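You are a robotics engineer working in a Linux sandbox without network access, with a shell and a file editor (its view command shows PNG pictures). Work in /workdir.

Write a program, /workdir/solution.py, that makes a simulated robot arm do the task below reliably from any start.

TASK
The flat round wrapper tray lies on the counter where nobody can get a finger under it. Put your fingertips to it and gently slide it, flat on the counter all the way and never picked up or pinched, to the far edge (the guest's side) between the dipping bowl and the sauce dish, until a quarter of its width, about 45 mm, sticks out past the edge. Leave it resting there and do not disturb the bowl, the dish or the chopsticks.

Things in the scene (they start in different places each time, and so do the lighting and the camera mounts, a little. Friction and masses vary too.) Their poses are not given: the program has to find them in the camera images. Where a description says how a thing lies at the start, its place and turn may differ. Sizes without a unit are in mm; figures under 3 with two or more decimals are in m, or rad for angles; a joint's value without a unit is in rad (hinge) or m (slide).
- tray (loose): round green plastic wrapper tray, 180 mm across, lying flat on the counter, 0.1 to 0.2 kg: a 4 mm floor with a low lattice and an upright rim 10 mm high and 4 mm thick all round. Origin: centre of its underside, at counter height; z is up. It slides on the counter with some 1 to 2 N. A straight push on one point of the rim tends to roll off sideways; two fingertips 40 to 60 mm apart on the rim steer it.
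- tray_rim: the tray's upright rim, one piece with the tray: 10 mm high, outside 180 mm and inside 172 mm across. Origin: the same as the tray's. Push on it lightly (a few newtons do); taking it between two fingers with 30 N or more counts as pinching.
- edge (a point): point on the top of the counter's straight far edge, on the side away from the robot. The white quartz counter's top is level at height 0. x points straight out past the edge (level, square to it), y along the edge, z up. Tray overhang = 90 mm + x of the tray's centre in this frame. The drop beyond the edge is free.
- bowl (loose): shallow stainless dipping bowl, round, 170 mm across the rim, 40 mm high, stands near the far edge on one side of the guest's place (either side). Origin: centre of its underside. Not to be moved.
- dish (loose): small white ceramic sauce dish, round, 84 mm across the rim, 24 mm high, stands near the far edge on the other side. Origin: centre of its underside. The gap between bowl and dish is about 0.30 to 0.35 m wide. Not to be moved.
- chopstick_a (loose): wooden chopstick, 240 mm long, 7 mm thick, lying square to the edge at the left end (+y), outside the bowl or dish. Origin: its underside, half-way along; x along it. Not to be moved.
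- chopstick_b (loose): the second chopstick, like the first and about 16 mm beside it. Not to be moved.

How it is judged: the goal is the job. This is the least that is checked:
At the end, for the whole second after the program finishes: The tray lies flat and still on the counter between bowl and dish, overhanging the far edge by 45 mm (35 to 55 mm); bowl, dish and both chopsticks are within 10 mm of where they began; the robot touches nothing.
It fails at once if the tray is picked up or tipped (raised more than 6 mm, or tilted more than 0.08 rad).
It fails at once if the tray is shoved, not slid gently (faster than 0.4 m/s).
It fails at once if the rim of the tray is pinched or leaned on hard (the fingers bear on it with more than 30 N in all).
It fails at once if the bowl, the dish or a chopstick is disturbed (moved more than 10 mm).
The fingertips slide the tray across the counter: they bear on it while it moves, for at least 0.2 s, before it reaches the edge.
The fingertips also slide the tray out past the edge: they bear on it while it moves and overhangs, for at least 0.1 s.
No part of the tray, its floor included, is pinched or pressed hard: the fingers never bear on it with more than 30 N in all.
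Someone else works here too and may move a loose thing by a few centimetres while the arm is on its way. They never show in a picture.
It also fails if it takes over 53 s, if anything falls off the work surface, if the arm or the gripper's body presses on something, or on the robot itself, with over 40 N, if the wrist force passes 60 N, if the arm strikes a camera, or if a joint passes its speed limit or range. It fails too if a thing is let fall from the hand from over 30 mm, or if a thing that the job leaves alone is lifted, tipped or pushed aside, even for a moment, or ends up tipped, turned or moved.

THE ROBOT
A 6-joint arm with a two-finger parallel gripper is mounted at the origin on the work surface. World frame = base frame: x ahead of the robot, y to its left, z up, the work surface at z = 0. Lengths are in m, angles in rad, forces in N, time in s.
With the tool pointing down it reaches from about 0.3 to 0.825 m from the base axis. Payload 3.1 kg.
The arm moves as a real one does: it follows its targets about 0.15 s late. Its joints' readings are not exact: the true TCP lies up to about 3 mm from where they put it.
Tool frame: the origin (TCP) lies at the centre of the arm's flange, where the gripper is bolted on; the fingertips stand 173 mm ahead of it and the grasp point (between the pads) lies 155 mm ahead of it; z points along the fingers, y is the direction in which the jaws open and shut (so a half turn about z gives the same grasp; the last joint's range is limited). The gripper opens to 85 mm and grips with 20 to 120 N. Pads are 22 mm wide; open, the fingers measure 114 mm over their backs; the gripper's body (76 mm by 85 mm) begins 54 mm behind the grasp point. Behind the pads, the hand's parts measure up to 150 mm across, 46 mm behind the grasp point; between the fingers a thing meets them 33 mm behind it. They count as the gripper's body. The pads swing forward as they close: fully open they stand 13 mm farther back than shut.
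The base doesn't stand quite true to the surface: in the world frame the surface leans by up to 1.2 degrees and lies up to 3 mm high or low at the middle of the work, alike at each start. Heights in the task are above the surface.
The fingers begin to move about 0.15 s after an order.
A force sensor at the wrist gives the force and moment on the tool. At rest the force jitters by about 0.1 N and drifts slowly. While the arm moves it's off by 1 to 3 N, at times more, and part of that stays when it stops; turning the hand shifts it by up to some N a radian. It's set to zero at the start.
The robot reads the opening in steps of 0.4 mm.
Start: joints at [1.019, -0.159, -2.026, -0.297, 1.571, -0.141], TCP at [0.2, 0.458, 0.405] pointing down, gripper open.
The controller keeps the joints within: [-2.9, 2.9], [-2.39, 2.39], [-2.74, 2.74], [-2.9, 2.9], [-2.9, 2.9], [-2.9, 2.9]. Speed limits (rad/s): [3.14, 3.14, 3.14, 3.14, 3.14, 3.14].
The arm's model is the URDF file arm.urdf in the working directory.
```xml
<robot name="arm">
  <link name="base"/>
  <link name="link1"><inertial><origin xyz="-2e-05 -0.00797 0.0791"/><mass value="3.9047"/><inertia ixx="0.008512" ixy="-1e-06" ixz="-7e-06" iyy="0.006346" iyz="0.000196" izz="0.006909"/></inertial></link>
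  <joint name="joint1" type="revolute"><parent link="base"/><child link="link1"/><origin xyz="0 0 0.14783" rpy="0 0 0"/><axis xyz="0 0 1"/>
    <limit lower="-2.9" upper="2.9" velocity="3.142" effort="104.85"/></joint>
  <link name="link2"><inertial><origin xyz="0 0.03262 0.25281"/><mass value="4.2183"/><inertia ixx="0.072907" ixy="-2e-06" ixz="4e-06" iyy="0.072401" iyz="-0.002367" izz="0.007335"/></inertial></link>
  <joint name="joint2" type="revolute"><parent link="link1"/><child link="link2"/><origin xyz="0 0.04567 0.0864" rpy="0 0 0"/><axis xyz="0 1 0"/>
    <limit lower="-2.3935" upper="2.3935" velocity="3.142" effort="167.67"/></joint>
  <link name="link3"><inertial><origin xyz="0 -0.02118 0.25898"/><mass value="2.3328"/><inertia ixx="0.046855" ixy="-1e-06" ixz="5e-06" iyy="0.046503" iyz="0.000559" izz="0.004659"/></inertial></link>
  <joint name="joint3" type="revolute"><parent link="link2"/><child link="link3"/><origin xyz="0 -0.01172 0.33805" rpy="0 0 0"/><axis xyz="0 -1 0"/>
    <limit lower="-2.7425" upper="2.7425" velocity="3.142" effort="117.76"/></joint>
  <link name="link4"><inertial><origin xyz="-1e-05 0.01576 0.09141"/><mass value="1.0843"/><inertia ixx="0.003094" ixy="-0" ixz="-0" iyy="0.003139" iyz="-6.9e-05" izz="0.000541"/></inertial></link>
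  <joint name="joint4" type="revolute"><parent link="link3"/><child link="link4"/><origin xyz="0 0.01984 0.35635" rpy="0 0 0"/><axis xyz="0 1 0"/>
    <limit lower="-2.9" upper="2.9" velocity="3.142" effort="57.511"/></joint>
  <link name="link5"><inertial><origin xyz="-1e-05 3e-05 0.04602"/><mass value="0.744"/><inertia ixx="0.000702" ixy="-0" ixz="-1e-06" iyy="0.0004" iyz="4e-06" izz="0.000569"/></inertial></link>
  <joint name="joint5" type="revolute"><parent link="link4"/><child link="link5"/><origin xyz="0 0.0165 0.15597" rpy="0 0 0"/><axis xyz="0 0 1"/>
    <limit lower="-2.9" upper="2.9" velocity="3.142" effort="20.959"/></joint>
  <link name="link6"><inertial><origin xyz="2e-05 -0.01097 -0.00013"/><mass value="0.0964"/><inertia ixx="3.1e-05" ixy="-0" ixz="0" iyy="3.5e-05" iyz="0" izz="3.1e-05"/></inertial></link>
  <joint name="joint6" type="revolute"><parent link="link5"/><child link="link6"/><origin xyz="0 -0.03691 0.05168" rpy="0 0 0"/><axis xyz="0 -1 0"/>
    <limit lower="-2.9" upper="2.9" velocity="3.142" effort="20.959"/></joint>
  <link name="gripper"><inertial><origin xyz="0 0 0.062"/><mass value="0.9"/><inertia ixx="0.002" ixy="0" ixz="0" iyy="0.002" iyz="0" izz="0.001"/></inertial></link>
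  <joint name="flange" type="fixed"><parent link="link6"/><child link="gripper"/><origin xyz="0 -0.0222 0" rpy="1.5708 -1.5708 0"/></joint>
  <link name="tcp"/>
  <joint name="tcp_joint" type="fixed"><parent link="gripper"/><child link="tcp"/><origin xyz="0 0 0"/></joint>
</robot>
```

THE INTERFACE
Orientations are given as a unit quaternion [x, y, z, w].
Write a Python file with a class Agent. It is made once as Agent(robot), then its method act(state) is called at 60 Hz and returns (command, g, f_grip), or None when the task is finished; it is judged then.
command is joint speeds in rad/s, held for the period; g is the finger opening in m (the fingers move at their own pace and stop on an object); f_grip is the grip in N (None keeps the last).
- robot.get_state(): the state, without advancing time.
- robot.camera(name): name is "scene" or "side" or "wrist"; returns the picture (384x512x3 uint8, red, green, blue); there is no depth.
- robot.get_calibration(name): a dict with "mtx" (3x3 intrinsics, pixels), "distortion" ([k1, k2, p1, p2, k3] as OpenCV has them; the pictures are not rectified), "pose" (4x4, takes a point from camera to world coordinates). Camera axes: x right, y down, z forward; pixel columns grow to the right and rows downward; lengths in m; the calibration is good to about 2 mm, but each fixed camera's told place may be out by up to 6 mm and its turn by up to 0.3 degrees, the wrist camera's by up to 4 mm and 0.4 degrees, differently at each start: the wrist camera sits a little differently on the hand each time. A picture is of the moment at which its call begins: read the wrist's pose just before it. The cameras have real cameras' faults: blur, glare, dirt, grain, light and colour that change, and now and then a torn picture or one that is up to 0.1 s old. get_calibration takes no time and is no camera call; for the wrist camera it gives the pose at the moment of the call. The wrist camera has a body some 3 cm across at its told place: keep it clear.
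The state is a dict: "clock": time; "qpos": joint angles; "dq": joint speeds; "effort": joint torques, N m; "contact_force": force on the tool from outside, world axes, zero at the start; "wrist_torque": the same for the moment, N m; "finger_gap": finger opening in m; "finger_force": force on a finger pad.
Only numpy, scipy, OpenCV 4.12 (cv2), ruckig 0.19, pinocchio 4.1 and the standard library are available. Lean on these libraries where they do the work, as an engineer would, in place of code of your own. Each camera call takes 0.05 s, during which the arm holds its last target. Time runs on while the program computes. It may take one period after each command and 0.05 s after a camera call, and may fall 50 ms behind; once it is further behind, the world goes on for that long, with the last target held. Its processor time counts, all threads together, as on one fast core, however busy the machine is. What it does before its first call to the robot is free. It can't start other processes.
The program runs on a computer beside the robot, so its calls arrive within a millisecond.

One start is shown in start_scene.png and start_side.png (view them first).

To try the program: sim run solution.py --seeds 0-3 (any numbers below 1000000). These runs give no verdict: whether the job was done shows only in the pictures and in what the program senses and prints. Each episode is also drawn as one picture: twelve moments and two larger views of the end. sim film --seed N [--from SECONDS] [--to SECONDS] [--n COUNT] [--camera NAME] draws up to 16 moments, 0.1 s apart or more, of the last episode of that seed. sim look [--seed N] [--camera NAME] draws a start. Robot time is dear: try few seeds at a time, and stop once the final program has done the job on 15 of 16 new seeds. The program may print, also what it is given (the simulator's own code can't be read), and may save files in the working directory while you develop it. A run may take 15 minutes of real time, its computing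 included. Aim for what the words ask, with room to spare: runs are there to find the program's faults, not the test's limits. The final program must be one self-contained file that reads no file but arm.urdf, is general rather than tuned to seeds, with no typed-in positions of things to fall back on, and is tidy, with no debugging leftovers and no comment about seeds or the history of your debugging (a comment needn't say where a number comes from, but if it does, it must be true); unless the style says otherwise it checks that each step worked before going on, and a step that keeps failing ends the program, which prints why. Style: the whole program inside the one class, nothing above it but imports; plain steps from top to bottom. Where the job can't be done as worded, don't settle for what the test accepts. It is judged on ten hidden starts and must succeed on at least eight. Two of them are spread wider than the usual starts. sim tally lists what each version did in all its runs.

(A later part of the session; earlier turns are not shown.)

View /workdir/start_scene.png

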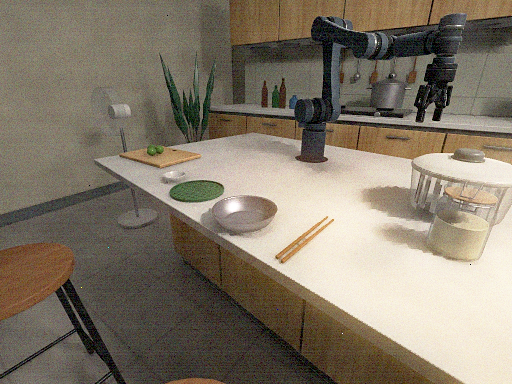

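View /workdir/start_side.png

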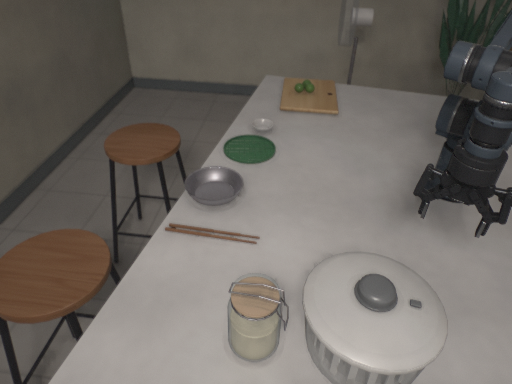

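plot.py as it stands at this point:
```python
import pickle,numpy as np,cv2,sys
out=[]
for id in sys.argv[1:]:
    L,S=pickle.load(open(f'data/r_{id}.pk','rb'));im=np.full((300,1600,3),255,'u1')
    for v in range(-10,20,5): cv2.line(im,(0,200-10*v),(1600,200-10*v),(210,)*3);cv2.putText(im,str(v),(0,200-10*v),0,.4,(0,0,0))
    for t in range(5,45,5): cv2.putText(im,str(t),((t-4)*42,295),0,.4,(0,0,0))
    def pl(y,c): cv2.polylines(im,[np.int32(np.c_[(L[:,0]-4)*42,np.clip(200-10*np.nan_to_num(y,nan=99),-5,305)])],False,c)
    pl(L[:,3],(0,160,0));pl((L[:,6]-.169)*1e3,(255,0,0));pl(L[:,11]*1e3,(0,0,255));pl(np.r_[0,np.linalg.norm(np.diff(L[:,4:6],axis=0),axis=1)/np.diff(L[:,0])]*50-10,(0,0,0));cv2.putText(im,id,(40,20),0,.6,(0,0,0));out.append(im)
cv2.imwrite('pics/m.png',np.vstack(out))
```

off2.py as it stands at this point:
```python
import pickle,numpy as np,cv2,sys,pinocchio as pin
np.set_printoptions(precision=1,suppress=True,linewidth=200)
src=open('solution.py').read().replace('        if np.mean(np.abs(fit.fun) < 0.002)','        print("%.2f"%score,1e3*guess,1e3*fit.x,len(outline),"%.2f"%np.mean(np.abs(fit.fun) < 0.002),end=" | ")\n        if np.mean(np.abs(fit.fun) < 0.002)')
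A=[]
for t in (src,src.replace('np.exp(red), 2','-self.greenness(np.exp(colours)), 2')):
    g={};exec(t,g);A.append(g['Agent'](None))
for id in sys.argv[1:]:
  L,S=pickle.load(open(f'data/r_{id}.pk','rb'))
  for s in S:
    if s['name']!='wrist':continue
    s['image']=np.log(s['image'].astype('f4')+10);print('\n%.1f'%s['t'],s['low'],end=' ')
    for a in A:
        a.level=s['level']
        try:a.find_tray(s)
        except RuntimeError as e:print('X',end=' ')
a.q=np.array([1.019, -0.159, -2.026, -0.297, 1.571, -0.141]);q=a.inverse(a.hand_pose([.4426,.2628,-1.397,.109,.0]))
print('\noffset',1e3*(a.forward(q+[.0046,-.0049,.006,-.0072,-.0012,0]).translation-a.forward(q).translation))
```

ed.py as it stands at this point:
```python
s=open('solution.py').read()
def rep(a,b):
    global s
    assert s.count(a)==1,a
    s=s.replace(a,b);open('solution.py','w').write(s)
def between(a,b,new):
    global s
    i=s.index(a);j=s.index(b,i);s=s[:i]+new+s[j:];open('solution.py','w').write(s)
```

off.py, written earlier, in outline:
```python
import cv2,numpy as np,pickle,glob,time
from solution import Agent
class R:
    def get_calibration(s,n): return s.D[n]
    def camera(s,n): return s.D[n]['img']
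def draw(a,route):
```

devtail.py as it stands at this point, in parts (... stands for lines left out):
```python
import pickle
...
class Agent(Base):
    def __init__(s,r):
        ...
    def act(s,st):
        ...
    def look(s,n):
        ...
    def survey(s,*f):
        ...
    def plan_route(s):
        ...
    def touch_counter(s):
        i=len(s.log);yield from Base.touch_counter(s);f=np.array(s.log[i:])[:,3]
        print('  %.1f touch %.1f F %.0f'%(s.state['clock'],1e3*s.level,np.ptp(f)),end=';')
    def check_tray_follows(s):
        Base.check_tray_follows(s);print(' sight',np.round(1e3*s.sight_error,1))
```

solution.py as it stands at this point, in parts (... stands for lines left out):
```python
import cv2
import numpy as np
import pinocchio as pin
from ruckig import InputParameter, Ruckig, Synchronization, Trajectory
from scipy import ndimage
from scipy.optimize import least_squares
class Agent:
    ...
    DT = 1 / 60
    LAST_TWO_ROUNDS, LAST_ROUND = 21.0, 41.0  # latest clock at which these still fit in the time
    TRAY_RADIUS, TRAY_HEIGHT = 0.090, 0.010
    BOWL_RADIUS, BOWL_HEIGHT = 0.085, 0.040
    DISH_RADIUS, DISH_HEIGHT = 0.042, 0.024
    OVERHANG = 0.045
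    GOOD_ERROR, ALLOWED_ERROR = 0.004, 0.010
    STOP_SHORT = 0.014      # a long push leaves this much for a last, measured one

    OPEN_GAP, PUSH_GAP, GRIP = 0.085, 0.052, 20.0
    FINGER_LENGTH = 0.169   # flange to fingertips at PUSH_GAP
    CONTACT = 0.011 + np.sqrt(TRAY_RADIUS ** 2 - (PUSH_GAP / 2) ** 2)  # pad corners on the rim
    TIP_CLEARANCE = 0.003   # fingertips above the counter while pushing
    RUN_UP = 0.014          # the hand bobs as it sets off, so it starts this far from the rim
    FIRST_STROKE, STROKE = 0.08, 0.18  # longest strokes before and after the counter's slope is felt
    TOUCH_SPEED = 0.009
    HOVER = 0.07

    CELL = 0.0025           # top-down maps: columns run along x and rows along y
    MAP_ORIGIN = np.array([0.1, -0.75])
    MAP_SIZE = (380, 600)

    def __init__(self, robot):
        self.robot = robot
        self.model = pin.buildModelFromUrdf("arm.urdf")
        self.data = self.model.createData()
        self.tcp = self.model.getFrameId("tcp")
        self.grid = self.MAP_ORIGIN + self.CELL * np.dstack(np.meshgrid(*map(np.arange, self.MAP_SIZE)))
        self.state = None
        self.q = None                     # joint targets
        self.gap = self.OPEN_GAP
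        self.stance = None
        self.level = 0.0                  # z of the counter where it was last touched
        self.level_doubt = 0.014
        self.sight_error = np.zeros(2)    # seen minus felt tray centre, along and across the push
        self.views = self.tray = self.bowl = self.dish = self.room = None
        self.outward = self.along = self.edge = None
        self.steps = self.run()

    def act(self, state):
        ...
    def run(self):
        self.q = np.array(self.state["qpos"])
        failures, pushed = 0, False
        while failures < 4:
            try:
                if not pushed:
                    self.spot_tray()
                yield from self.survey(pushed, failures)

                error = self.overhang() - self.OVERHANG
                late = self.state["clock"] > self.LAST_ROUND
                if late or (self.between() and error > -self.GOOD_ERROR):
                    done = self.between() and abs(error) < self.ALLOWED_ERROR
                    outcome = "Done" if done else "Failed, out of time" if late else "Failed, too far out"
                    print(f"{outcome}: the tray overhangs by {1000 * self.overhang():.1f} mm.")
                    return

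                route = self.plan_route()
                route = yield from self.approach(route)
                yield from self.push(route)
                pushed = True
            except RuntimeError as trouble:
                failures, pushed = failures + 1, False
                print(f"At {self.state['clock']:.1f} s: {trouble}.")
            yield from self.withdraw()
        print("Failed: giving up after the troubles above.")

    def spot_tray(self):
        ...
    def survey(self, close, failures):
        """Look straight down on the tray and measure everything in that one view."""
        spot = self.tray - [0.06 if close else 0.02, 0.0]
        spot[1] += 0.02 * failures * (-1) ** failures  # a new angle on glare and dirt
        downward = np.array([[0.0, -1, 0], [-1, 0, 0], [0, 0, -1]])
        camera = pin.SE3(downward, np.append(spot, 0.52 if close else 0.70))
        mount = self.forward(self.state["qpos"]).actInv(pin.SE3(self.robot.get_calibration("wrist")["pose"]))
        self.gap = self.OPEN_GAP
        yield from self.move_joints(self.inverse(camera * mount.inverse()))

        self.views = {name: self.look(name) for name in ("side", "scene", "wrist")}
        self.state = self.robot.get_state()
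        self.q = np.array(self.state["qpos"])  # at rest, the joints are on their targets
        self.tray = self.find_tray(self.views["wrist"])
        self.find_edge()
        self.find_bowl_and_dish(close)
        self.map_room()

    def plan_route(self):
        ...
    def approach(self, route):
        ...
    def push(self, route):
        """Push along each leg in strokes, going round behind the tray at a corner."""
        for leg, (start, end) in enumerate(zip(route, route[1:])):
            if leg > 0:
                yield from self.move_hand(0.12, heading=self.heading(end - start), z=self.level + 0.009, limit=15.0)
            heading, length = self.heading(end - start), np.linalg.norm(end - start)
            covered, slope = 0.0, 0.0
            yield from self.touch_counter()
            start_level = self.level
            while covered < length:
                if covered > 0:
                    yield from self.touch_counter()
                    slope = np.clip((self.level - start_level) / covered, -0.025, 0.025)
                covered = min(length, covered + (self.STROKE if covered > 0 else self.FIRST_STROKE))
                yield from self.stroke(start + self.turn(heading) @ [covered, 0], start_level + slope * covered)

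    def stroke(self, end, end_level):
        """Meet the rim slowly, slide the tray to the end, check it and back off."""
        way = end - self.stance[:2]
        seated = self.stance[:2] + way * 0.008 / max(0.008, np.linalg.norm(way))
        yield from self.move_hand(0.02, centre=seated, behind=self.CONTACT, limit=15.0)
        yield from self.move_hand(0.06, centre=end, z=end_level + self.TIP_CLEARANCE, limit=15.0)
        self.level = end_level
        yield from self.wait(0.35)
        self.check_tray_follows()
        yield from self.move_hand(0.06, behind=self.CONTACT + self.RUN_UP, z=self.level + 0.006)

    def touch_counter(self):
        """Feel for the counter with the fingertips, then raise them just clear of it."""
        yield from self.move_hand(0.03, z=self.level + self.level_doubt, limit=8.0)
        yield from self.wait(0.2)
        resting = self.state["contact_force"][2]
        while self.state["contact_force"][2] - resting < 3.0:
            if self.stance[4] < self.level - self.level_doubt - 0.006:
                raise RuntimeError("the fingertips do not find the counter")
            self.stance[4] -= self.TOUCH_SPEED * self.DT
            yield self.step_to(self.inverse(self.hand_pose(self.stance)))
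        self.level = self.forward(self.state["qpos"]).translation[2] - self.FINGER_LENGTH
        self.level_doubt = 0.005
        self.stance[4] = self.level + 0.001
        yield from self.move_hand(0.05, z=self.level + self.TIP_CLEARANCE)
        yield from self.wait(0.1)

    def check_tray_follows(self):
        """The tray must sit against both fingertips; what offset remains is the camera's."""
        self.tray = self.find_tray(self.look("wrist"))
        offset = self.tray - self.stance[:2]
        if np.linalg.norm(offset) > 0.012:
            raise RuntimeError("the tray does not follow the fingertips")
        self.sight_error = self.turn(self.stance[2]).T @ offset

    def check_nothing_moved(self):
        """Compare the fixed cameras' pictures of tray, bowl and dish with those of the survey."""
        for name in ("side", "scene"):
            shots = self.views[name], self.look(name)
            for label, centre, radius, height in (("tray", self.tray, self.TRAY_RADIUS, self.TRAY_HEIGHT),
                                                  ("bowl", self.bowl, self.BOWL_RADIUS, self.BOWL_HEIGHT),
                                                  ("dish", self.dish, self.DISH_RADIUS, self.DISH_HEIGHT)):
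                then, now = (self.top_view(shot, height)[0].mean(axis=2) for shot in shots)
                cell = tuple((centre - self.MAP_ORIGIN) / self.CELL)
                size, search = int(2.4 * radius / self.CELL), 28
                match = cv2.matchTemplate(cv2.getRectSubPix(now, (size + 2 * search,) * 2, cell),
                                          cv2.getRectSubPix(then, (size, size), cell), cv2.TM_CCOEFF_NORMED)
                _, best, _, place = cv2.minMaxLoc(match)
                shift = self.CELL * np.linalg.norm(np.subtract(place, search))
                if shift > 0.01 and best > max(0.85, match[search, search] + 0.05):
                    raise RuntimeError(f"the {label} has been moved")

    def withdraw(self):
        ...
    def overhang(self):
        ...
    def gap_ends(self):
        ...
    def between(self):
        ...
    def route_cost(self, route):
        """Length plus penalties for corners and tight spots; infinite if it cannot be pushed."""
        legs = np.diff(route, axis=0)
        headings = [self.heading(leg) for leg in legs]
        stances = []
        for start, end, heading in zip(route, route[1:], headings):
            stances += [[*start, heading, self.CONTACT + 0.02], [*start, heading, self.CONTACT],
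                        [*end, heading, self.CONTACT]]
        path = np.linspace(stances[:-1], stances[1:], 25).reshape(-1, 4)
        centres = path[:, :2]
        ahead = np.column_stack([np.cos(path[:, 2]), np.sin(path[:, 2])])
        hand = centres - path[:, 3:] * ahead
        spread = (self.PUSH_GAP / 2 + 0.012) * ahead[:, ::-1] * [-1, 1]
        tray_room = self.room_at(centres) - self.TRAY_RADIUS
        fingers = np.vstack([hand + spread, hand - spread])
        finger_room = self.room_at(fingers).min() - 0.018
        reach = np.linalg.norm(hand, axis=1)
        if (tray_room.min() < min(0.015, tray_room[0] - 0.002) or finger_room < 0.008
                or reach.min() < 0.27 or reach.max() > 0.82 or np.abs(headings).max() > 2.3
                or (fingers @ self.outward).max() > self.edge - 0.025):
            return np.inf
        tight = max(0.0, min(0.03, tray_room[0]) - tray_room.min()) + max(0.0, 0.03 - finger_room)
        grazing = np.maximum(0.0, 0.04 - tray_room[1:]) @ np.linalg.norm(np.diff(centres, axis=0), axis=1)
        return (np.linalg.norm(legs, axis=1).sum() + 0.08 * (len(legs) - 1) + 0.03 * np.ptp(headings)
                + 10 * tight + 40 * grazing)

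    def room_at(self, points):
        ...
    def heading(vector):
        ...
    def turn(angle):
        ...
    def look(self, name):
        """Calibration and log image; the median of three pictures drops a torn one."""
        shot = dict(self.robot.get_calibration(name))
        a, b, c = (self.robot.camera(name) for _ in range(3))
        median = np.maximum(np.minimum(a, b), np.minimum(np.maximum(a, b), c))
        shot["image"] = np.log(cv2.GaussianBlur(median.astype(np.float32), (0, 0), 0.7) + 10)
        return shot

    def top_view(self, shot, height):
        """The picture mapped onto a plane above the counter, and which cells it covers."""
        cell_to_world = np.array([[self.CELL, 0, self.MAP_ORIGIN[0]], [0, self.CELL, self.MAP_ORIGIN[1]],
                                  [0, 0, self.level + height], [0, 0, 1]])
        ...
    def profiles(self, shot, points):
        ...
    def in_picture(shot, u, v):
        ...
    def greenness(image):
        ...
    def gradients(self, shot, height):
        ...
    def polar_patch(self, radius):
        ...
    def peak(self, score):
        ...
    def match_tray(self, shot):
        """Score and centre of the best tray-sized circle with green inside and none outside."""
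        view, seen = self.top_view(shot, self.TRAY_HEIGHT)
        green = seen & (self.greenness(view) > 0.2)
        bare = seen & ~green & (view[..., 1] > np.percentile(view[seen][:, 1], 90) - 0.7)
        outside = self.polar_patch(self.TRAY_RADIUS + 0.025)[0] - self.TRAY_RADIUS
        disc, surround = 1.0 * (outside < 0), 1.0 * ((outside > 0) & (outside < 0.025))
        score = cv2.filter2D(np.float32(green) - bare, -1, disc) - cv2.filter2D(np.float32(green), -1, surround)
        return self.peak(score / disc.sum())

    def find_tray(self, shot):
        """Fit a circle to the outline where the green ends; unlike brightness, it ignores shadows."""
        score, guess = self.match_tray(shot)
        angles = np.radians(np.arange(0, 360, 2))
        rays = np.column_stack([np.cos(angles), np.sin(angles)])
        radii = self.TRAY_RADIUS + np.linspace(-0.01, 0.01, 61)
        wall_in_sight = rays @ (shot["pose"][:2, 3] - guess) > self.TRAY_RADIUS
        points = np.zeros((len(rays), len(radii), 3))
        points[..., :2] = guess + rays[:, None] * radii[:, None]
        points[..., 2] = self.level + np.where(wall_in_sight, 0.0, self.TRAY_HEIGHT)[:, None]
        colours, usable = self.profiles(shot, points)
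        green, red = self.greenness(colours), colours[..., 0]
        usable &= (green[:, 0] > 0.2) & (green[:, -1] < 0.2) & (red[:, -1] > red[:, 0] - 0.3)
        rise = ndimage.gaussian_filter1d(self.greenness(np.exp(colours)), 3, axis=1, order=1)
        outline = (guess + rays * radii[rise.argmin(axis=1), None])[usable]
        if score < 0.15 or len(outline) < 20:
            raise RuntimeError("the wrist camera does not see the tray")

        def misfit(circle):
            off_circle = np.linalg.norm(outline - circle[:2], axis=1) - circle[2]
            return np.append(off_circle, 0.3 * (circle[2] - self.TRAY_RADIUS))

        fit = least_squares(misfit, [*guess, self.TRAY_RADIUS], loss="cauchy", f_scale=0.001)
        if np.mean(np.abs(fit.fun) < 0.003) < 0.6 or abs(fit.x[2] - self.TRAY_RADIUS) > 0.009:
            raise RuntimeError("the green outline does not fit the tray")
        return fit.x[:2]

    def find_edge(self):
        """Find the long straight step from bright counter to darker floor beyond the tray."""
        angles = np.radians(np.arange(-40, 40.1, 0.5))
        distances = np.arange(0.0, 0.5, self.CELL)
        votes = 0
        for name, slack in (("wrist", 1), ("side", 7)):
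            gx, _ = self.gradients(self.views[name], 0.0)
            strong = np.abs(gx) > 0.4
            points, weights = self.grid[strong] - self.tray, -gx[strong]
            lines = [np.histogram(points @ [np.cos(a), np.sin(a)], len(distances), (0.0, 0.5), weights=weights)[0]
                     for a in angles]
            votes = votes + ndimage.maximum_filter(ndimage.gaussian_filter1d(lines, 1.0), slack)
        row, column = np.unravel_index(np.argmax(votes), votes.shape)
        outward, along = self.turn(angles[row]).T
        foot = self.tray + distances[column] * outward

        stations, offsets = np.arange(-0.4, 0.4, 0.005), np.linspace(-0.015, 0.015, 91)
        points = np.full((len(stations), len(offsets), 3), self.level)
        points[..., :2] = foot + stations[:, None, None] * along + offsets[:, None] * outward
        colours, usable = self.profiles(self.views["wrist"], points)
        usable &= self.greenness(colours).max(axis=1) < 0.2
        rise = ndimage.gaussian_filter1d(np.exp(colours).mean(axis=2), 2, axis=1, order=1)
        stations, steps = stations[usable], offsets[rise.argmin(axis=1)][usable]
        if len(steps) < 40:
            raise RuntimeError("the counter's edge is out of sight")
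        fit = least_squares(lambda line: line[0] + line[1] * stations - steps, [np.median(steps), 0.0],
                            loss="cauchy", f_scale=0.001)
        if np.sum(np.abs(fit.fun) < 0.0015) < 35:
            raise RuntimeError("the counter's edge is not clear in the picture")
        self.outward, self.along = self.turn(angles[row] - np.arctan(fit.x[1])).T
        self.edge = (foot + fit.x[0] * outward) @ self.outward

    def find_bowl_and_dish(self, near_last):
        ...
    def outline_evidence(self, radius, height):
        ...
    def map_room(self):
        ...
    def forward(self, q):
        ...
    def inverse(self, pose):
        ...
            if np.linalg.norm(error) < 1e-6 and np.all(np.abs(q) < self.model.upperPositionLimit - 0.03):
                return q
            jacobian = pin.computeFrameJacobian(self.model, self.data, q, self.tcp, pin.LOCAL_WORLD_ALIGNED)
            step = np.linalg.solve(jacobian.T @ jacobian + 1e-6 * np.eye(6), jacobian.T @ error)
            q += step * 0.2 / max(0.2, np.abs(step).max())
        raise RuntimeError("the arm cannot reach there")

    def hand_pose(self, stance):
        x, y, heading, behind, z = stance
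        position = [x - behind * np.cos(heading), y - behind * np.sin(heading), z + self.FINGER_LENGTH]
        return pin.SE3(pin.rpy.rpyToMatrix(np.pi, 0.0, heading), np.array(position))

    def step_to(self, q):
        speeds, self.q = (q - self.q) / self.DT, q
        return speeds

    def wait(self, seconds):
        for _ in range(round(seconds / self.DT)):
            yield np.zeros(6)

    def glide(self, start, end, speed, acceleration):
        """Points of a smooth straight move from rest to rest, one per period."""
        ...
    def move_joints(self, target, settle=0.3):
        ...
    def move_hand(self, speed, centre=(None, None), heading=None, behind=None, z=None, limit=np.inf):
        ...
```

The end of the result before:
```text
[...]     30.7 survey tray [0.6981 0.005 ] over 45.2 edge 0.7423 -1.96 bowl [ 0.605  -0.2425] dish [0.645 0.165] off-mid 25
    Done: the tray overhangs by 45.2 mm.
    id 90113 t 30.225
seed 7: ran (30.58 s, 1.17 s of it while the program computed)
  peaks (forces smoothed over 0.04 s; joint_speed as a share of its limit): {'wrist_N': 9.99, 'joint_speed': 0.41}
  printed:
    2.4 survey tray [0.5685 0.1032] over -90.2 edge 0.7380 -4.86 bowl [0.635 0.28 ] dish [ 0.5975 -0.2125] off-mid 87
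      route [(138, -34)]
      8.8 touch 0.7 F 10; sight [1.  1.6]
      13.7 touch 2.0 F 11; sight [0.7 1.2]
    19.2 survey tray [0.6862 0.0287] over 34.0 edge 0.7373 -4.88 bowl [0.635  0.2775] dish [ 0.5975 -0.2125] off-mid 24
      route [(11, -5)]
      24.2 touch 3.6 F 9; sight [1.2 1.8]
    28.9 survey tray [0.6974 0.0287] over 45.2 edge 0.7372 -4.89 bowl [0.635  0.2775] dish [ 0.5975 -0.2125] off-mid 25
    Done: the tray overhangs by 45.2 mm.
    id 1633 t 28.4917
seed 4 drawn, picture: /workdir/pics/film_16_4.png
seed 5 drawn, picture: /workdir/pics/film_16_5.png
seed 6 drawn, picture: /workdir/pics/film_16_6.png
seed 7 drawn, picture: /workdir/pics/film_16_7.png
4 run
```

```bash
cd /workdir; python3 plot.py 129 10145 90113 1633; python3 off2.py 10145 90113 | cut -c1-80
```

View /workdir/pics/m.png

View /workdir/pics/film_16_5.png

```text

2.2 False 
5.2 True 
10.6 True 
16.5 True 
19.8 False 
22.3 True 
27.0 True 
29.6 False 
2.2 False 
5.4 True 
11.8 True 
17.7 True 
20.4 False 
23.0 True 
27.6 True 
30.2 False 
offset [0.7 3.5 6.6]
```

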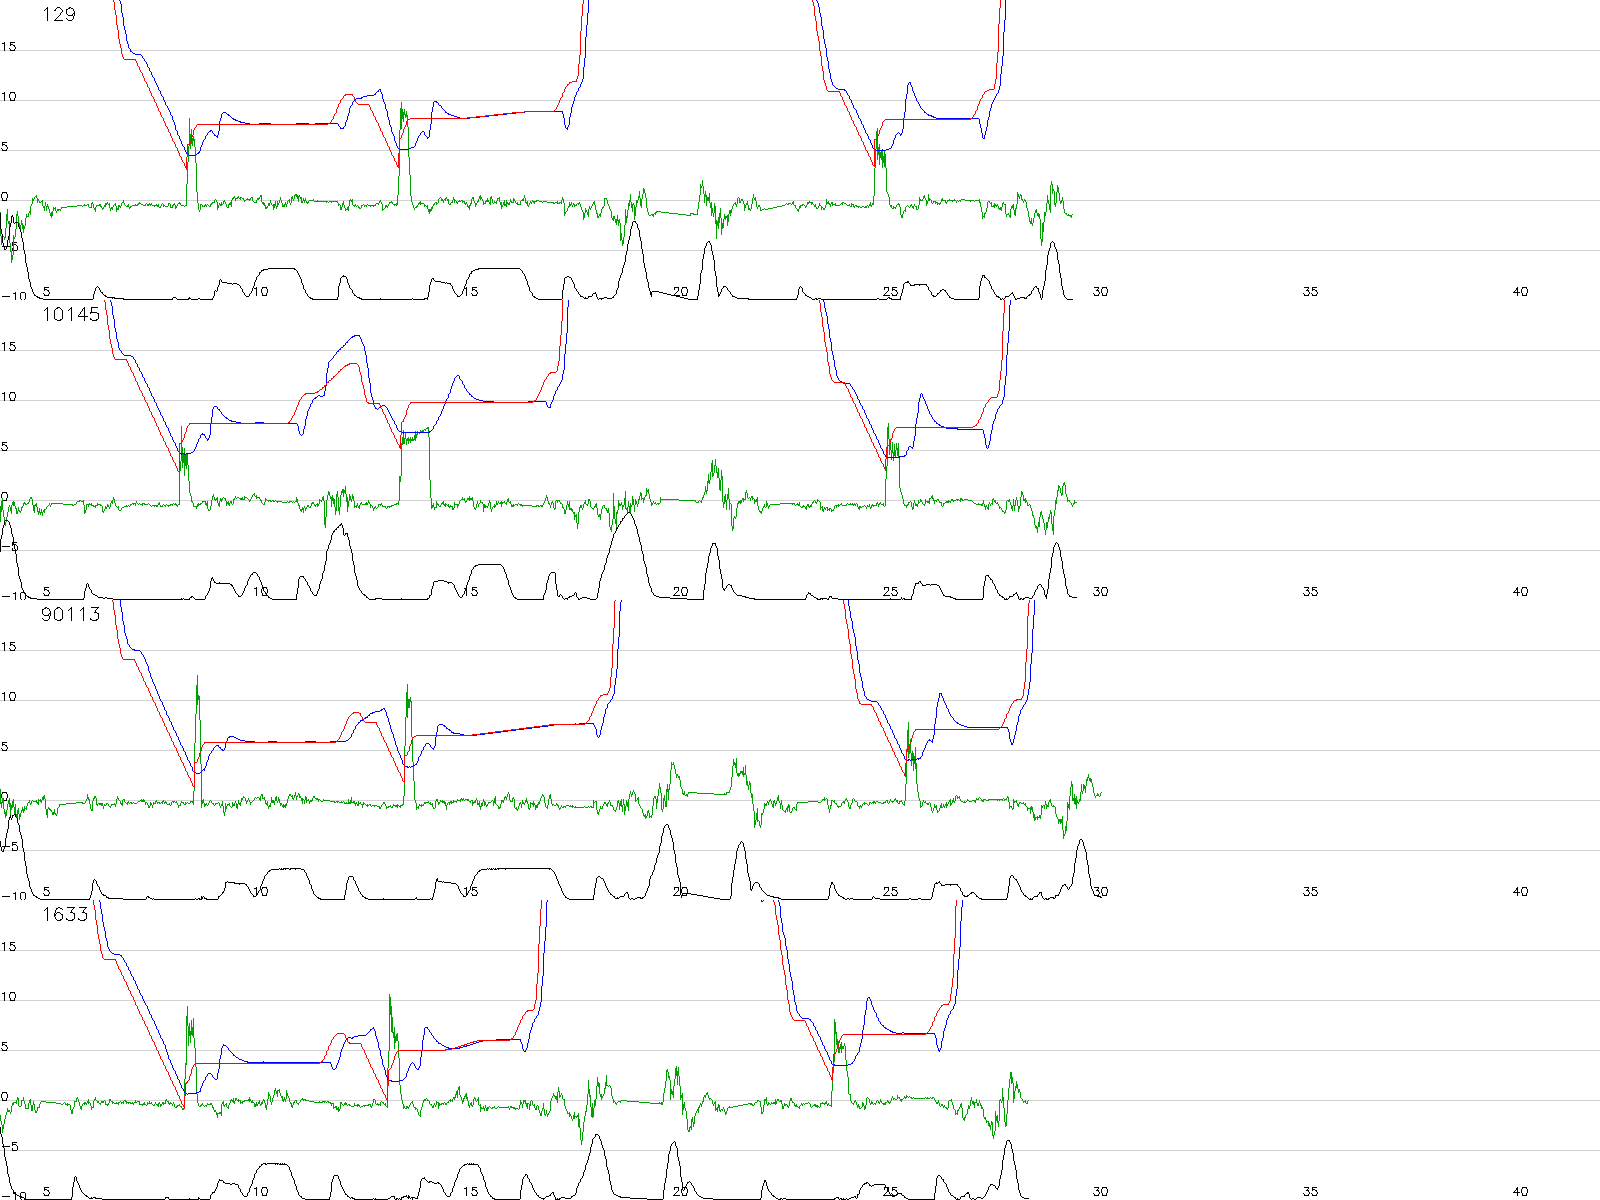

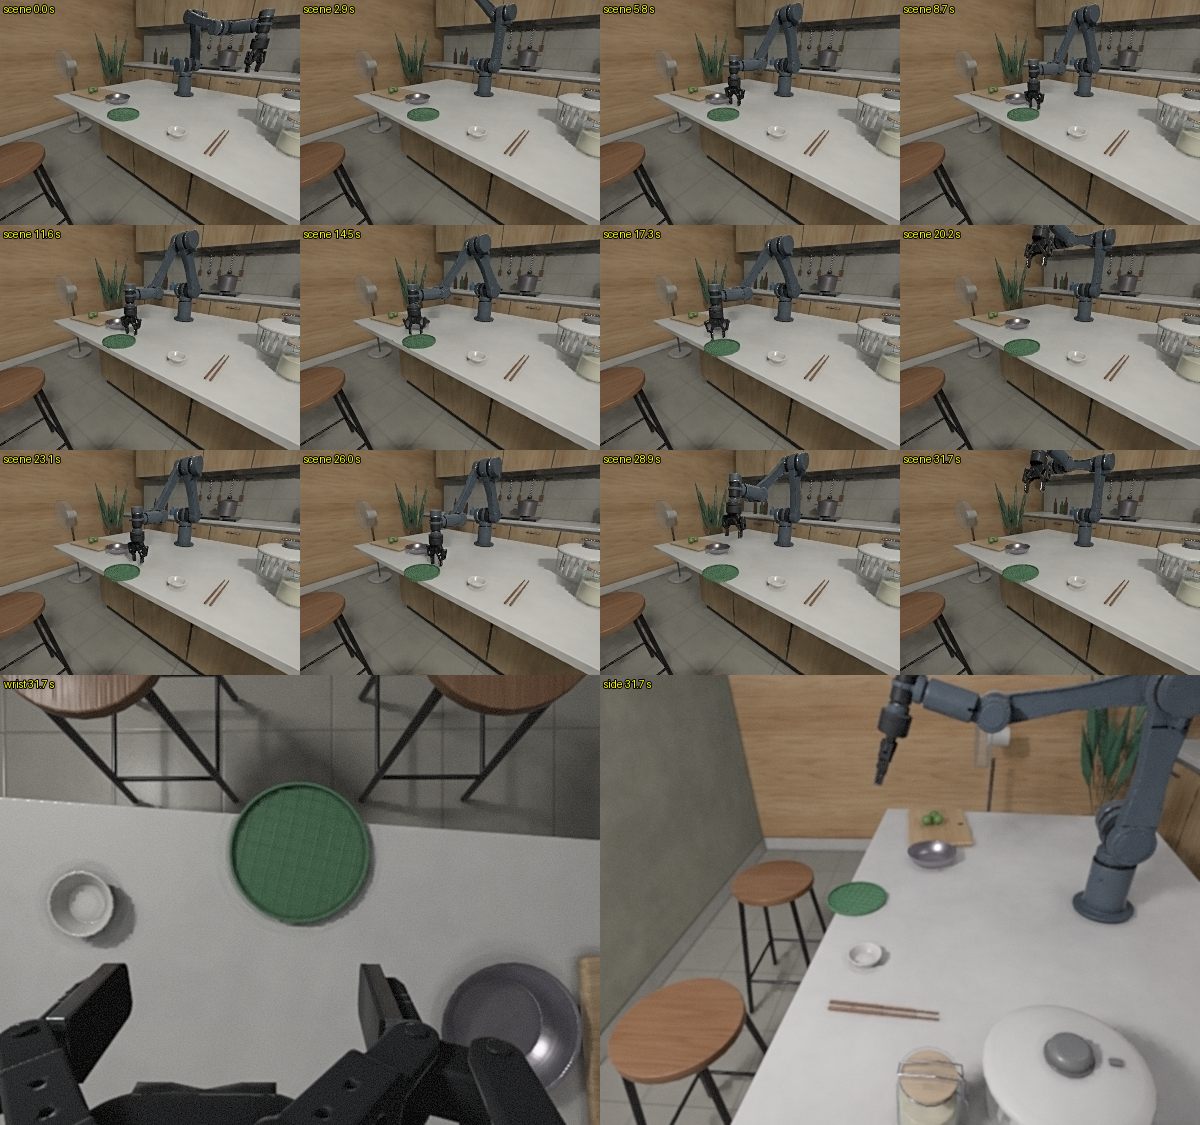

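```bash
cd /workdir; python3 - <<'E'
from ed import *
rep('''        way = end - self.stance[:2]
''','''        self.tray_offset()
        way = end - self.stance[:2]
''')
rep("        self.tray_offset()\n","        self.check_tray_in_place()\n")
rep("        self.check_tray_follows()\n","        self.sight_error = self.check_tray_in_place()  # it touches both fingertips, so this is the camera's error\n")
between("    def check_tray_follows","    def check_nothing",'''    def check_tray_in_place(self):
        """The tray must be seen where the stance has it. Returns its offset along and across the push."""
        self.tray = self.find_tray(self.look("wrist"))
        offset = self.turn(self.stance[2]).T @ (self.tray - self.stance[:2])
        if np.linalg.norm(offset) > 0.012:
            raise RuntimeError("the tray is not in front of the fingertips")
        return offset

''')
rep('''                failures, pushed = failures + 1, False
''','''                failures, pushed = failures + 1, False
                self.level_doubt = self.UNTOUCHED_DOUBT
''')
rep("self.level_doubt = 0.014","self.level_doubt = self.UNTOUCHED_DOUBT")
rep("self.level_doubt = 0.005","self.level_doubt = self.TOUCHED_DOUBT")
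rep("    TOUCH_SPEED = 0.009\n","    UNTOUCHED_DOUBT, TOUCHED_DOUBT = 0.014, 0.005  # how far off the counter's height may be\n    TOUCH_SPEED = 0.009\n")
t=open('devtail.py').read();t=t[:t.index('    def check_tray_follows')]+'''    def stroke(s,*a):
        yield from Base.stroke(s,*a);print(' sight',np.round(1e3*s.sight_error,1))
''';open('devtail.py','w').write(t)
E
cat > off4.py <<'E'
from off import *
import pinocchio as pin
a=Agent(None);q0=np.array([1.019, -0.159, -2.026, -0.297, 1.571, -0.141]);a.q=q0
D=pickle.load(open('data/s_129.pk','rb'))[4];mount=a.forward(D['q']).actInv(pin.SE3(D['pose']))
def ok(T):
    try:return '%5.2f'%a.inverse(T)[2]
    except RuntimeError:return '  X  '
for h in (.7,.52):
  for y in(-.35,0,.35):print(h,y,*[ok(pin.SE3(np.array([[0.,-1,0],[-1,0,0],[0,0,-1]]),np.array([x,y,h]))*mount.inverse()) for x in np.arange(.3,.86,.05)])
for hd in(-2.3,-1.5,0,1.5,2.3):print(hd,*[ok(a.hand_pose([x,0,hd,0,0])) for x in(.25,.27,.3,.33,.5,.78,.82)])
g=np.random.default_rng(0);bad=0;n=0;worst=[];a.state={'clock':0}
while n<250:
    a.outward,a.along=a.turn(g.uniform(-.25,.25)).T;a.edge=g.uniform(.7,.79);m=g.uniform(-.12,.12);gap=g.uniform(.26,.4);s=g.choice([-1,1])
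    P=lambda d,l:(a.edge-d)*a.outward+l*a.along
    a.bowl=P(g.uniform(.08,.25),m+s*(gap/2+.085));a.dish=P(g.uniform(.05,.2),m-s*(gap/2+.042));a.tray=P(g.uniform(.11,.32),m+g.uniform(-.17,.17))
    if min(np.linalg.norm(a.tray-a.bowl)-.175,np.linalg.norm(a.tray-a.dish)-.132)<-.005:continue
    n+=1;a.room=np.maximum(0,np.minimum(np.linalg.norm(a.grid-a.bowl,axis=2)-.085,np.linalg.norm(a.grid-a.dish,axis=2)-.042))
    try:r=a.plan_route();worst.append([len(r),np.linalg.norm(np.diff(r,axis=0),axis=1).sum(),a.room_at(r[-1:])[0]-.09])
    except RuntimeError:bad+=1;print('none',a.tray,a.bowl-a.tray,a.dish-a.tray,a.overhang())
print(bad,np.mean(worst,0),np.max(worst,0),np.min(worst,0))
E
python3 off4.py
```

```text
0.7 -0.35 -1.39 -1.38 -1.34 -1.28 -1.20 -1.09 -0.95 -0.77 -0.50   X     X     X  
0.7 0 -1.67 -1.67 -1.64 -1.59 -1.52 -1.43 -1.31 -1.17 -1.00 -0.77 -0.41   X  
0.7 0.35 -1.40 -1.36 -1.31 -1.24 -1.15 -1.02 -0.87 -0.66 -0.30   X     X     X  
0.52 -0.35 -2.03 -2.00 -1.95 -1.89 -1.80 -1.69 -1.57 -1.43 -1.26 -1.06 -0.81 -0.42
0.52 0 -2.29 -2.29 -2.25 -2.19 -2.11 -2.00 -1.88 -1.74 -1.59 -1.41 -1.21 -0.96
0.52 0.35 -2.01 -1.96 -1.90 -1.83 -1.74 -1.63 -1.50 -1.35 -1.17 -0.96 -0.68   X  
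-2.3   X     X     X     X     X     X     X  
-1.5   X     X     X     X   -2.29 -1.22 -1.00
0   X     X     X     X   -2.29 -1.22 -1.00
1.5   X     X     X     X   -2.29 -1.22 -1.00
2.3   X     X     X     X   -2.29 -1.22 -1.00
none [ 0.623 -0.15 ] [-0.132 -0.363] [-0.038  0.121] -0.03387732431205556
none [ 0.62  -0.012] [-0.177  0.328] [ 0.019 -0.128] -0.02452497386964489
2 [2.165 0.188 0.084] [3.    0.384 0.133] [2.    0.056 0.025]
```

```bash
cd /workdir; python3 - <<'E'
from ed import *
rep("reach.min() < 0.27 or reach.max() > 0.82 or","reach.min() < self.MIN_REACH or reach.max() > self.MAX_REACH or")
rep("    HOVER = 0.07\n","    HOVER = 0.07\n    MIN_REACH, MAX_REACH = 0.365, 0.82  # at counter height; nearer, the elbow runs out of range\n    SURVEY_REACH = 0.68\n")
rep("        downward =","        spot *= min(1.0, self.SURVEY_REACH / np.linalg.norm(spot))\n        downward =")
from solution import *
a=Agent(None);a.q=np.array([0,-.5,-1.7,0,1.57,0]);a.model.upperPositionLimit=np.full(6,9.)
for r in(.34,.35,.36,.365,.37,.38):print(r,[a.inverse(a.hand_pose([r,0,0,0,z])).round(2)[1:4] for z in(-.005,.04,.07)])
E
python3 off4.py | tail -n +12; cat solution.py devtail.py > dev.py; sim run dev.py --seeds 100-103
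```

```text
0.34 [array([ 0.12, -2.78, -1.34]), array([-0.22, -2.77, -0.98]), array([-0.4 , -2.74, -0.77])]
0.35 [array([ 0.14, -2.75, -1.33]), array([-0.17, -2.74, -1.  ]), array([-0.35, -2.71, -0.79])]
0.36 [array([ 0.16, -2.72, -1.31]), array([-0.13, -2.71, -1.01]), array([-0.3 , -2.68, -0.82])]
0.365 [array([ 0.17, -2.71, -1.31]), array([-0.11, -2.7 , -1.01]), array([-0.27, -2.67, -0.82])]
0.37 [array([ 0.18, -2.69, -1.3 ]), array([-0.1 , -2.68, -1.01]), array([-0.25, -2.66, -0.83])]
0.38 [array([ 0.2 , -2.66, -1.29]), array([-0.06, -2.65, -1.02]), array([-0.21, -2.63, -0.85])]
none [ 0.623 -0.15 ] [-0.132 -0.363] [-0.038  0.121] -0.03387732431205556
none [ 0.399 -0.051] [ 0.179 -0.23 ] [0.202 0.21 ] -0.22207489293209834
none [ 0.62  -0.012] [-0.177  0.328] [ 0.019 -0.128] -0.02452497386964489
3 [2.283 0.192 0.083] [3.    0.385 0.133] [2.    0.056 0.025]
seed 100: ran (31.57 s, 1.18 s of it while the program computed)
  peaks (forces smoothed over 0.04 s; joint_speed as a share of its limit): {'wrist_N': 10.65, 'joint_speed': 0.44}
  printed:
    2.7 survey tray [ 0.552  -0.1157] over -103.1 edge 0.7565 -9.13 bowl [ 0.5975 -0.32  ] dish [0.66 0.15] off-mid -64
      route [(149, 16)]
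      8.8 touch 4.6 F 9; sight [-1.3 -1.5]
      14.0 touch 5.1 F 10; sight [-1.2 -1.3]
    19.9 survey tray [ 0.6942 -0.0737] over 32.2 edge 0.7549 -9.16 bowl [ 0.6    -0.3175] dish [0.6575 0.1475] off-mid 0
      route [(13, -9)]
      25.0 touch 4.9 F 8; sight [-1.4  0. ]
    29.9 survey tray [ 0.7064 -0.0742] over 44.1 edge 0.7550 -9.19 bowl [ 0.6    -0.3175] dish [0.6575 0.1475] off-mid 2
    Done: the tray overhangs by 44.1 mm.
    id 68961 t 29.4667
seed 101: ran (30.22 s, 1.16 s of it while the program computed)
  peaks (forces smoothed over 0.04 s; joint_speed as a share of its limit): {'wrist_N': 10.05, 'joint_speed': 0.42}
  printed:
    2.6 survey tray [ 0.6388 -0.0428] over -41.8 edge 0.7680 2.66 bowl [ 0.645  -0.2575] dish [0.7   0.225] off-mid -46
      route [(86, 35)]
      8.5 touch 5.3 F 8; sight [-0.8 -1.2]
      13.6 touch 5.4 F 9; sight [-0.7 -1.1]
    18.5 survey tray [0.7101 0.0084] over 32.0 edge 0.7678 2.66 bowl [ 0.645 -0.255] dish [0.7025 0.2225] off-mid 1
      route [(13, 3)]
      23.7 touch 4.3 F 9; sight [0.3 1.8]
    28.6 survey tray [0.7236 0.0123] over 45.3 edge 0.7680 2.66 bowl [ 0.645 -0.255] dish [0.7025 0.225 ] off-mid 3
    Done: the tray overhangs by 45.3 mm.
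    id 82881 t 28.1083
seed 102: ran (46.23 s, 1.59 s of it while the program computed)
  peaks (forces smoothed over 0.04 s; joint_speed as a share of its limit): {'wrist_N': 11.86, 'joint_speed': 0.44}
  printed:
    2.6 survey tray [ 0.5282 -0.0112] over -97.1 edge 0.7150 -3.52 bowl [0.615  0.1775] dish [ 0.6425 -0.1975] off-mid 14
      route [(30, -44), (105, -1)]
      9.0 touch 1.4 F 14;At 11.0 s: the wrist camera does not see the tray.
    14.9 survey tray [ 0.5523 -0.0325] over -71.3 edge 0.7145 -3.54 bowl [0.615  0.1775] dish [ 0.64   -0.1975] off-mid -6
      route [(102, 0)]
      21.3 touch 2.8 F 12;At 24.2 s: the green outline does not fit the tray.
    28.1 survey tray [ 0.6344 -0.0325] over 10.1 edge 0.7151 -3.64 bowl [0.6175 0.1775] dish [ 0.64   -0.1975] off-mid -1
      route [(35, -4)]
      34.4 touch 3.7 F 8;At 34.4 s: the green outline does not fit the tray.
    37.6 survey tray [ 0.6337 -0.0331] over 10.3 edge 0.7143 -3.62 bowl [0.6175 0.175 ] dish [ 0.64   -0.1975] off-mid -0
      route [(35, -4)]
      44.1 touch 3.7 F 11;At 44.1 s: the green outline does not fit the tray.
    Failed: giving up after the troubles above.
    id 16993 t 44.925
seed 103: ran (37.74 s, 1.18 s of it while the program computed)
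  peaks (forces smoothed over 0.04 s; joint_speed as a share of its limit): {'wrist_N': 11.3, 'joint_speed': 0.44}
  printed:
    3.0 survey tray [ 0.4252 -0.179 ] over -225.6 edge 0.7116 8.05 bowl [0.575 0.19 ] dish [ 0.66   -0.2425] off-mid -103
      route [(276, 30)]
      9.2 touch 4.5 F 12; sight [-1.3 -2.4]
      14.3 touch 4.7 F 12; sight [-1.1 -2.2]
      20.8 touch 5.3 F 10; sight [-1.2 -2.3]
    26.0 survey tray [ 0.665  -0.0419] over 31.8 edge 0.7110 7.99 bowl [0.58 0.19] dish [ 0.66   -0.2425] off-mid -0
      route [(13, 8)]
      31.2 touch 4.6 F 9; sight [ 0.  -0.7]
    36.1 survey tray [ 0.6787 -0.0383] over 45.7 edge 0.7112 7.95 bowl [0.58 0.19] dish [ 0.66   -0.2425] off-mid 1
    Done: the tray overhangs by 45.7 mm.
    id 50529 t 35.6417
seed 100 drawn, picture: /workdir/pics/film_20_100.png
seed 101 drawn, picture: /workdir/pics/film_20_101.png
seed 102 drawn, picture: /workdir/pics/film_20_102.png
seed 103 drawn, picture: /workdir/pics/film_20_103.png
4 run
```

```bash
cd /workdir; python3 -c "
import pickle,numpy as np,cv2
L,S=pickle.load(open('data/r_16993.pk','rb'))
S=[s for s in S if s['name']=='wrist'];print([round(s['t'],1) for s in S])
S=[S[i] for i in (2,3,7,10)]
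im=[s['image'][...,::-1] for s in S]
def g(i):
    l=np.log(i.astype('f4')+10);return cv2.applyColorMap(np.clip((l[...,1]-(l[...,0]+l[...,2])/2)*400,0,255).astype('u1'),cv2.COLORMAP_JET)
for i in im:print(i[100,220],i[300,220],i[200,480])
cv2.imwrite('pics/m.png',np.vstack([np.hstack(im),np.hstack([g(i) for i in im])]))"
```

View /workdir/pics/m.png

```text
[2.1, 5.3, 9.0, 11.0, 14.4, 17.6, 21.3, 24.2, 27.6, 30.6, 34.4, 37.2, 40.2, 44.1]
[69 85 66] [178 182 189] [177 180 186]
[69 85 67] [187 191 199] [182 186 193]
[ 92 119  87] [175 179 184] [119 122 126]
[77 99 72] [171 175 180] [113 116 120]
```

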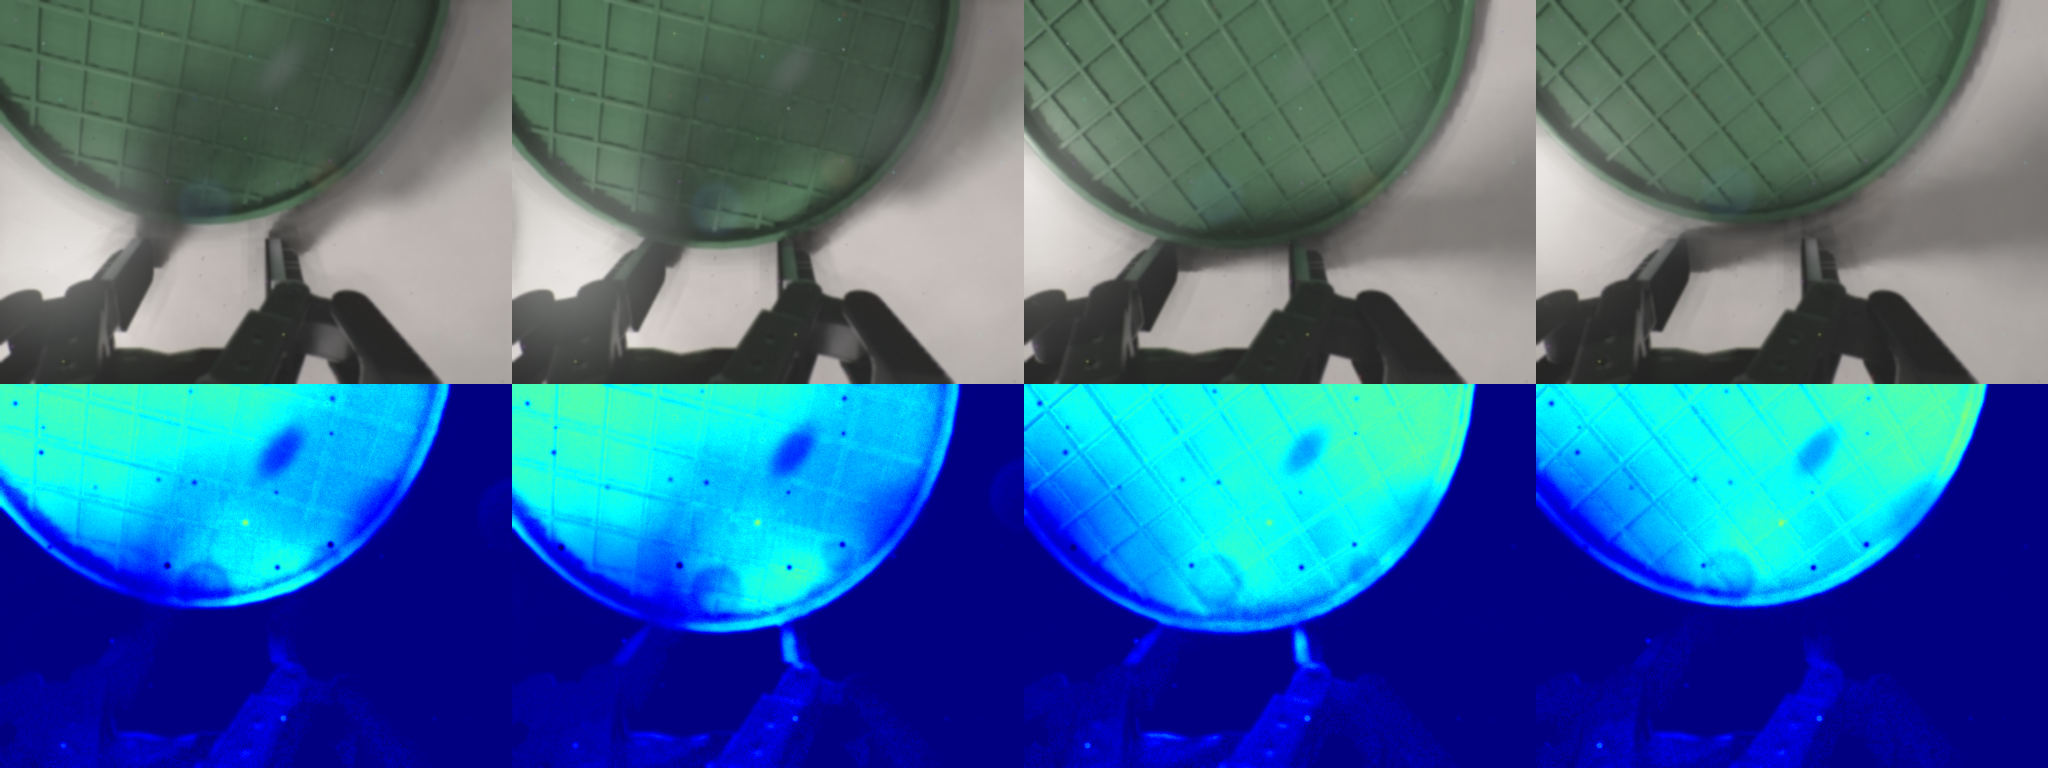

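```bash
cd /workdir; python3 - <<'E'
from ed import *
rep('''(0, 0), 0.7) + 10)
        return shot''','''(0, 0), 0.7) + 10)
        # Glare and colour casts vary, so "green" is set between this picture's white and its greenest.
        pixels = shot["image"][::3, ::3].reshape(-1, 3)
        greenness = self.greenness(pixels)
        white = np.median(greenness[pixels[:, 0] >= np.percentile(pixels[:, 0], 80)])
        shot["green"] = white + max(0.06, 0.22 * (np.percentile(greenness, 99.8) - white))
        return shot''')
rep("self.greenness(view) > 0.2",'self.greenness(view) > shot["green"]')
rep("self.greenness(colours).max(axis=1) < 0.2",'self.greenness(colours).mean(axis=1) < self.views["wrist"]["green"]')
between("    def find_tray(","    def find_edge",'''    def find_tray(self, shot):
        """Match the tray roughly, then fit a circle to its outline, twice over."""
        score, centre = self.match_tray(shot)
        for _ in range(2):
            outline = self.tray_outline(shot, centre)
            if score < 0.12 or len(outline) < 15:
                raise RuntimeError("the wrist camera does not see the tray")
            fit = least_squares(lambda circle: np.append(np.linalg.norm(outline - circle[:2], axis=1) - circle[2],
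                                                         0.3 * (circle[2] - self.TRAY_RADIUS)),
                                [*centre, self.TRAY_RADIUS], loss="cauchy", f_scale=0.001)
            centre, radius = fit.x[:2], fit.x[2]
        if np.mean(np.abs(fit.fun) < 0.003) < 0.6 or abs(radius - self.TRAY_RADIUS) > 0.009:
            raise RuntimeError("the green outline does not fit the tray")
        return centre

    def tray_outline(self, shot, centre):
        """Points where the green ends on rays from the centre; unlike brightness, this ignores shadows."""
        angles = np.radians(np.arange(0, 360, 2))
        rays = np.column_stack([np.cos(angles), np.sin(angles)])
        radii = self.TRAY_RADIUS + np.linspace(-0.01, 0.01, 61)
        wall_in_sight = rays @ (shot["pose"][:2, 3] - centre) > self.TRAY_RADIUS
        points = np.zeros((len(rays), len(radii), 3))
        points[..., :2] = centre + rays[:, None] * radii[:, None]
        points[..., 2] = self.level + np.where(wall_in_sight, 0.0, self.TRAY_HEIGHT)[:, None]
        colours, usable = self.profiles(shot, points)
        green = ndimage.uniform_filter1d(self.greenness(colours), 5, axis=1) > shot["green"]
        usable &= green.any(axis=1) & ~green[:, -1]
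        near_end = np.abs(radii - (radii * green).max(axis=1, keepdims=True)) < 0.003
        rise = ndimage.gaussian_filter1d(self.greenness(np.exp(colours)), 3, axis=1, order=1)
        return (centre + rays * radii[(rise * near_end).argmin(axis=1), None])[usable]

''')
rep("0.08 * (len(legs) - 1)","0.15 * (len(legs) - 1)")
rep('''                covered = min(length, covered + (self.STROKE if covered > 0 else self.FIRST_STROKE))
''','''                covered += self.STROKE if covered > 0 else self.FIRST_STROKE
                if covered > length - 0.02:
                    covered = length
''')
rep("# longest strokes before","# stroke lengths before")
between("    MIN_REACH, MAX_REACH","    SURVEY_REACH","    MIN_REACH, UPRIGHT_REACH, MAX_REACH = 0.30, 0.39, 0.82  # of the fingertips, from the base axis\n")
between("    def hand_pose(","    def step_to",'''    def hand_pose(self, stance):
        """Near the base the hand leans forward about its leading fingertip edge, to spare the elbow."""
        x, y, heading, behind, z = stance
        tips = np.array([x - behind * np.cos(heading), y - behind * np.sin(heading), z])
        lean = 4.0 * max(0.0, self.UPRIGHT_REACH - np.linalg.norm(tips[:2]))
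        upright, leaning = (pin.rpy.rpyToMatrix(np.pi, pitch, heading) for pitch in (0.0, lean))
        leading_edge = tips + upright @ [self.HALF_PAD, 0, 0]
        return pin.SE3(leaning, leading_edge - leaning @ [self.HALF_PAD, 0, self.FINGER_LENGTH])

''')
rep("    CONTACT = 0.011 + ","    HALF_PAD = 0.011\n    CONTACT = HALF_PAD + ")
E
cat > off5.py <<'E'
from off import *
g=np.random.default_rng(0)
deg={'none':lambda i:i,'veil':lambda i:i*.7+50,'dark':lambda i:i*.45+g.normal(0,2,i.shape),'green':lambda i:i*[.92,1.08,.92],'mag':lambda i:i*[1.08,.92,1.05],'bright':lambda i:i*1.4,'noise':lambda i:i+g.normal(0,6,i.shape),'blur':lambda i:cv2.GaussianBlur(i,(0,0),1.5)}
res={k:[] for k in deg}
for f in sorted(glob.glob('data/r_*')):
    L,S=pickle.load(open(f,'rb'));last={}
    for s in S:
        last[s['name']]=s
        if s['name']!='wrist':continue
        for k,d in deg.items():
            r=R();r.D={n:dict(x,img=np.clip(d(x['image'].astype('f4')),0,255).astype('u1')) for n,x in last.items() if n=='wrist' or not s['low']};a=Agent(r);a.level=s['level']
            try:
                a.views={n:a.look(n) for n in r.D};a.tray=a.find_tray(a.views['wrist']);v=[*a.tray,0,0,0,0,0,0,0]
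                if not s['low']:
                    a.find_edge();v[2]=a.overhang()
                    if s['t']<4:a.find_bowl_and_dish(False);a.map_room();a.state={'clock':0};a.plan_route();a.spot_tray();v[3:]=*a.bowl,*a.dish,*a.tray
                v=np.array(v)
                if k=='none':v0=v
                res[k].append(abs(v-v0)*1e3)
            except RuntimeError as e:print(f,round(s['t'],1),k,e)
for k in res:print(k,len(res[k]),np.max(res[k],0).round(1))
a.q=np.array([0,-.5,-1.7,0,1.57,0]);a.model.upperPositionLimit=np.full(6,9.)
for r in(.39,.41,.43,.46,.49):print(r,[round(float(a.inverse(a.hand_pose([r,0,h,.117,-.004]))[2]),2) for h in(-1.5,-1.1,-.7,-.35,0,.35,.7,1.1,1.5)])
E
python3 off5.py
for s in $(seq 10 39); do sim look --seed $s --camera side >/dev/null; done; ls pics | grep look | head -40 | tr '\n' ' '
```

```text
data/r_71169.pk 24.0 bright the wrist camera does not see the tray
none 100 [0. 0. 0. 0. 0. 0. 0. 0. 0.]
veil 100 [0.9 0.4 0.9 0.  2.5 2.5 2.5 0.  2.5]
dark 100 [0.7 0.4 0.7 0.  2.5 2.5 0.  0.  2.5]
green 100 [ 1.2  2.1  1.5  0.   0.   0.   0.   0.  10. ]
mag 100 [0.9 1.2 0.9 0.  0.  0.  0.  0.  5. ]
bright 99 [ 0.8  1.3  3.8  0.   0.   2.5 27.5  0.   2.5]
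noise 100 [2.2 1.1 2.  0.  0.  2.5 0.  0.  2.5]
blur 100 [0.6 0.5 0.6 2.5 7.5 2.5 2.5 0.  2.5]
0.39 [-2.6, -2.72, -2.7, -2.61, -2.58, -2.63, -2.72, -2.72, -2.6]
0.41 [-2.54, -2.68, -2.69, -2.62, -2.59, -2.64, -2.7, -2.68, -2.54]
0.43 [-2.49, -2.63, -2.68, -2.63, -2.61, -2.64, -2.68, -2.63, -2.49]
0.46 [-2.4, -2.54, -2.65, -2.64, -2.63, -2.65, -2.65, -2.54, -2.4]
0.49 [-2.3, -2.45, -2.58, -2.64, -2.63, -2.64, -2.58, -2.45, -2.3]
look_1.png look_10.png look_11.png look_12.png look_13.png look_14.png look_15.png look_16.png look_17.png look_18.png look_19.png look_2.png look_20.png look_21.png look_22.png look_23.png look_24.png look_25.png look_26.png look_27.png look_28.png look_29.png look_3.png look_30.png look_31.png look_32.png look_33.png look_34.png look_35.png look_36.png look_4.png look_5.png look_6.png look_7.png look_8.png look_9.png
```

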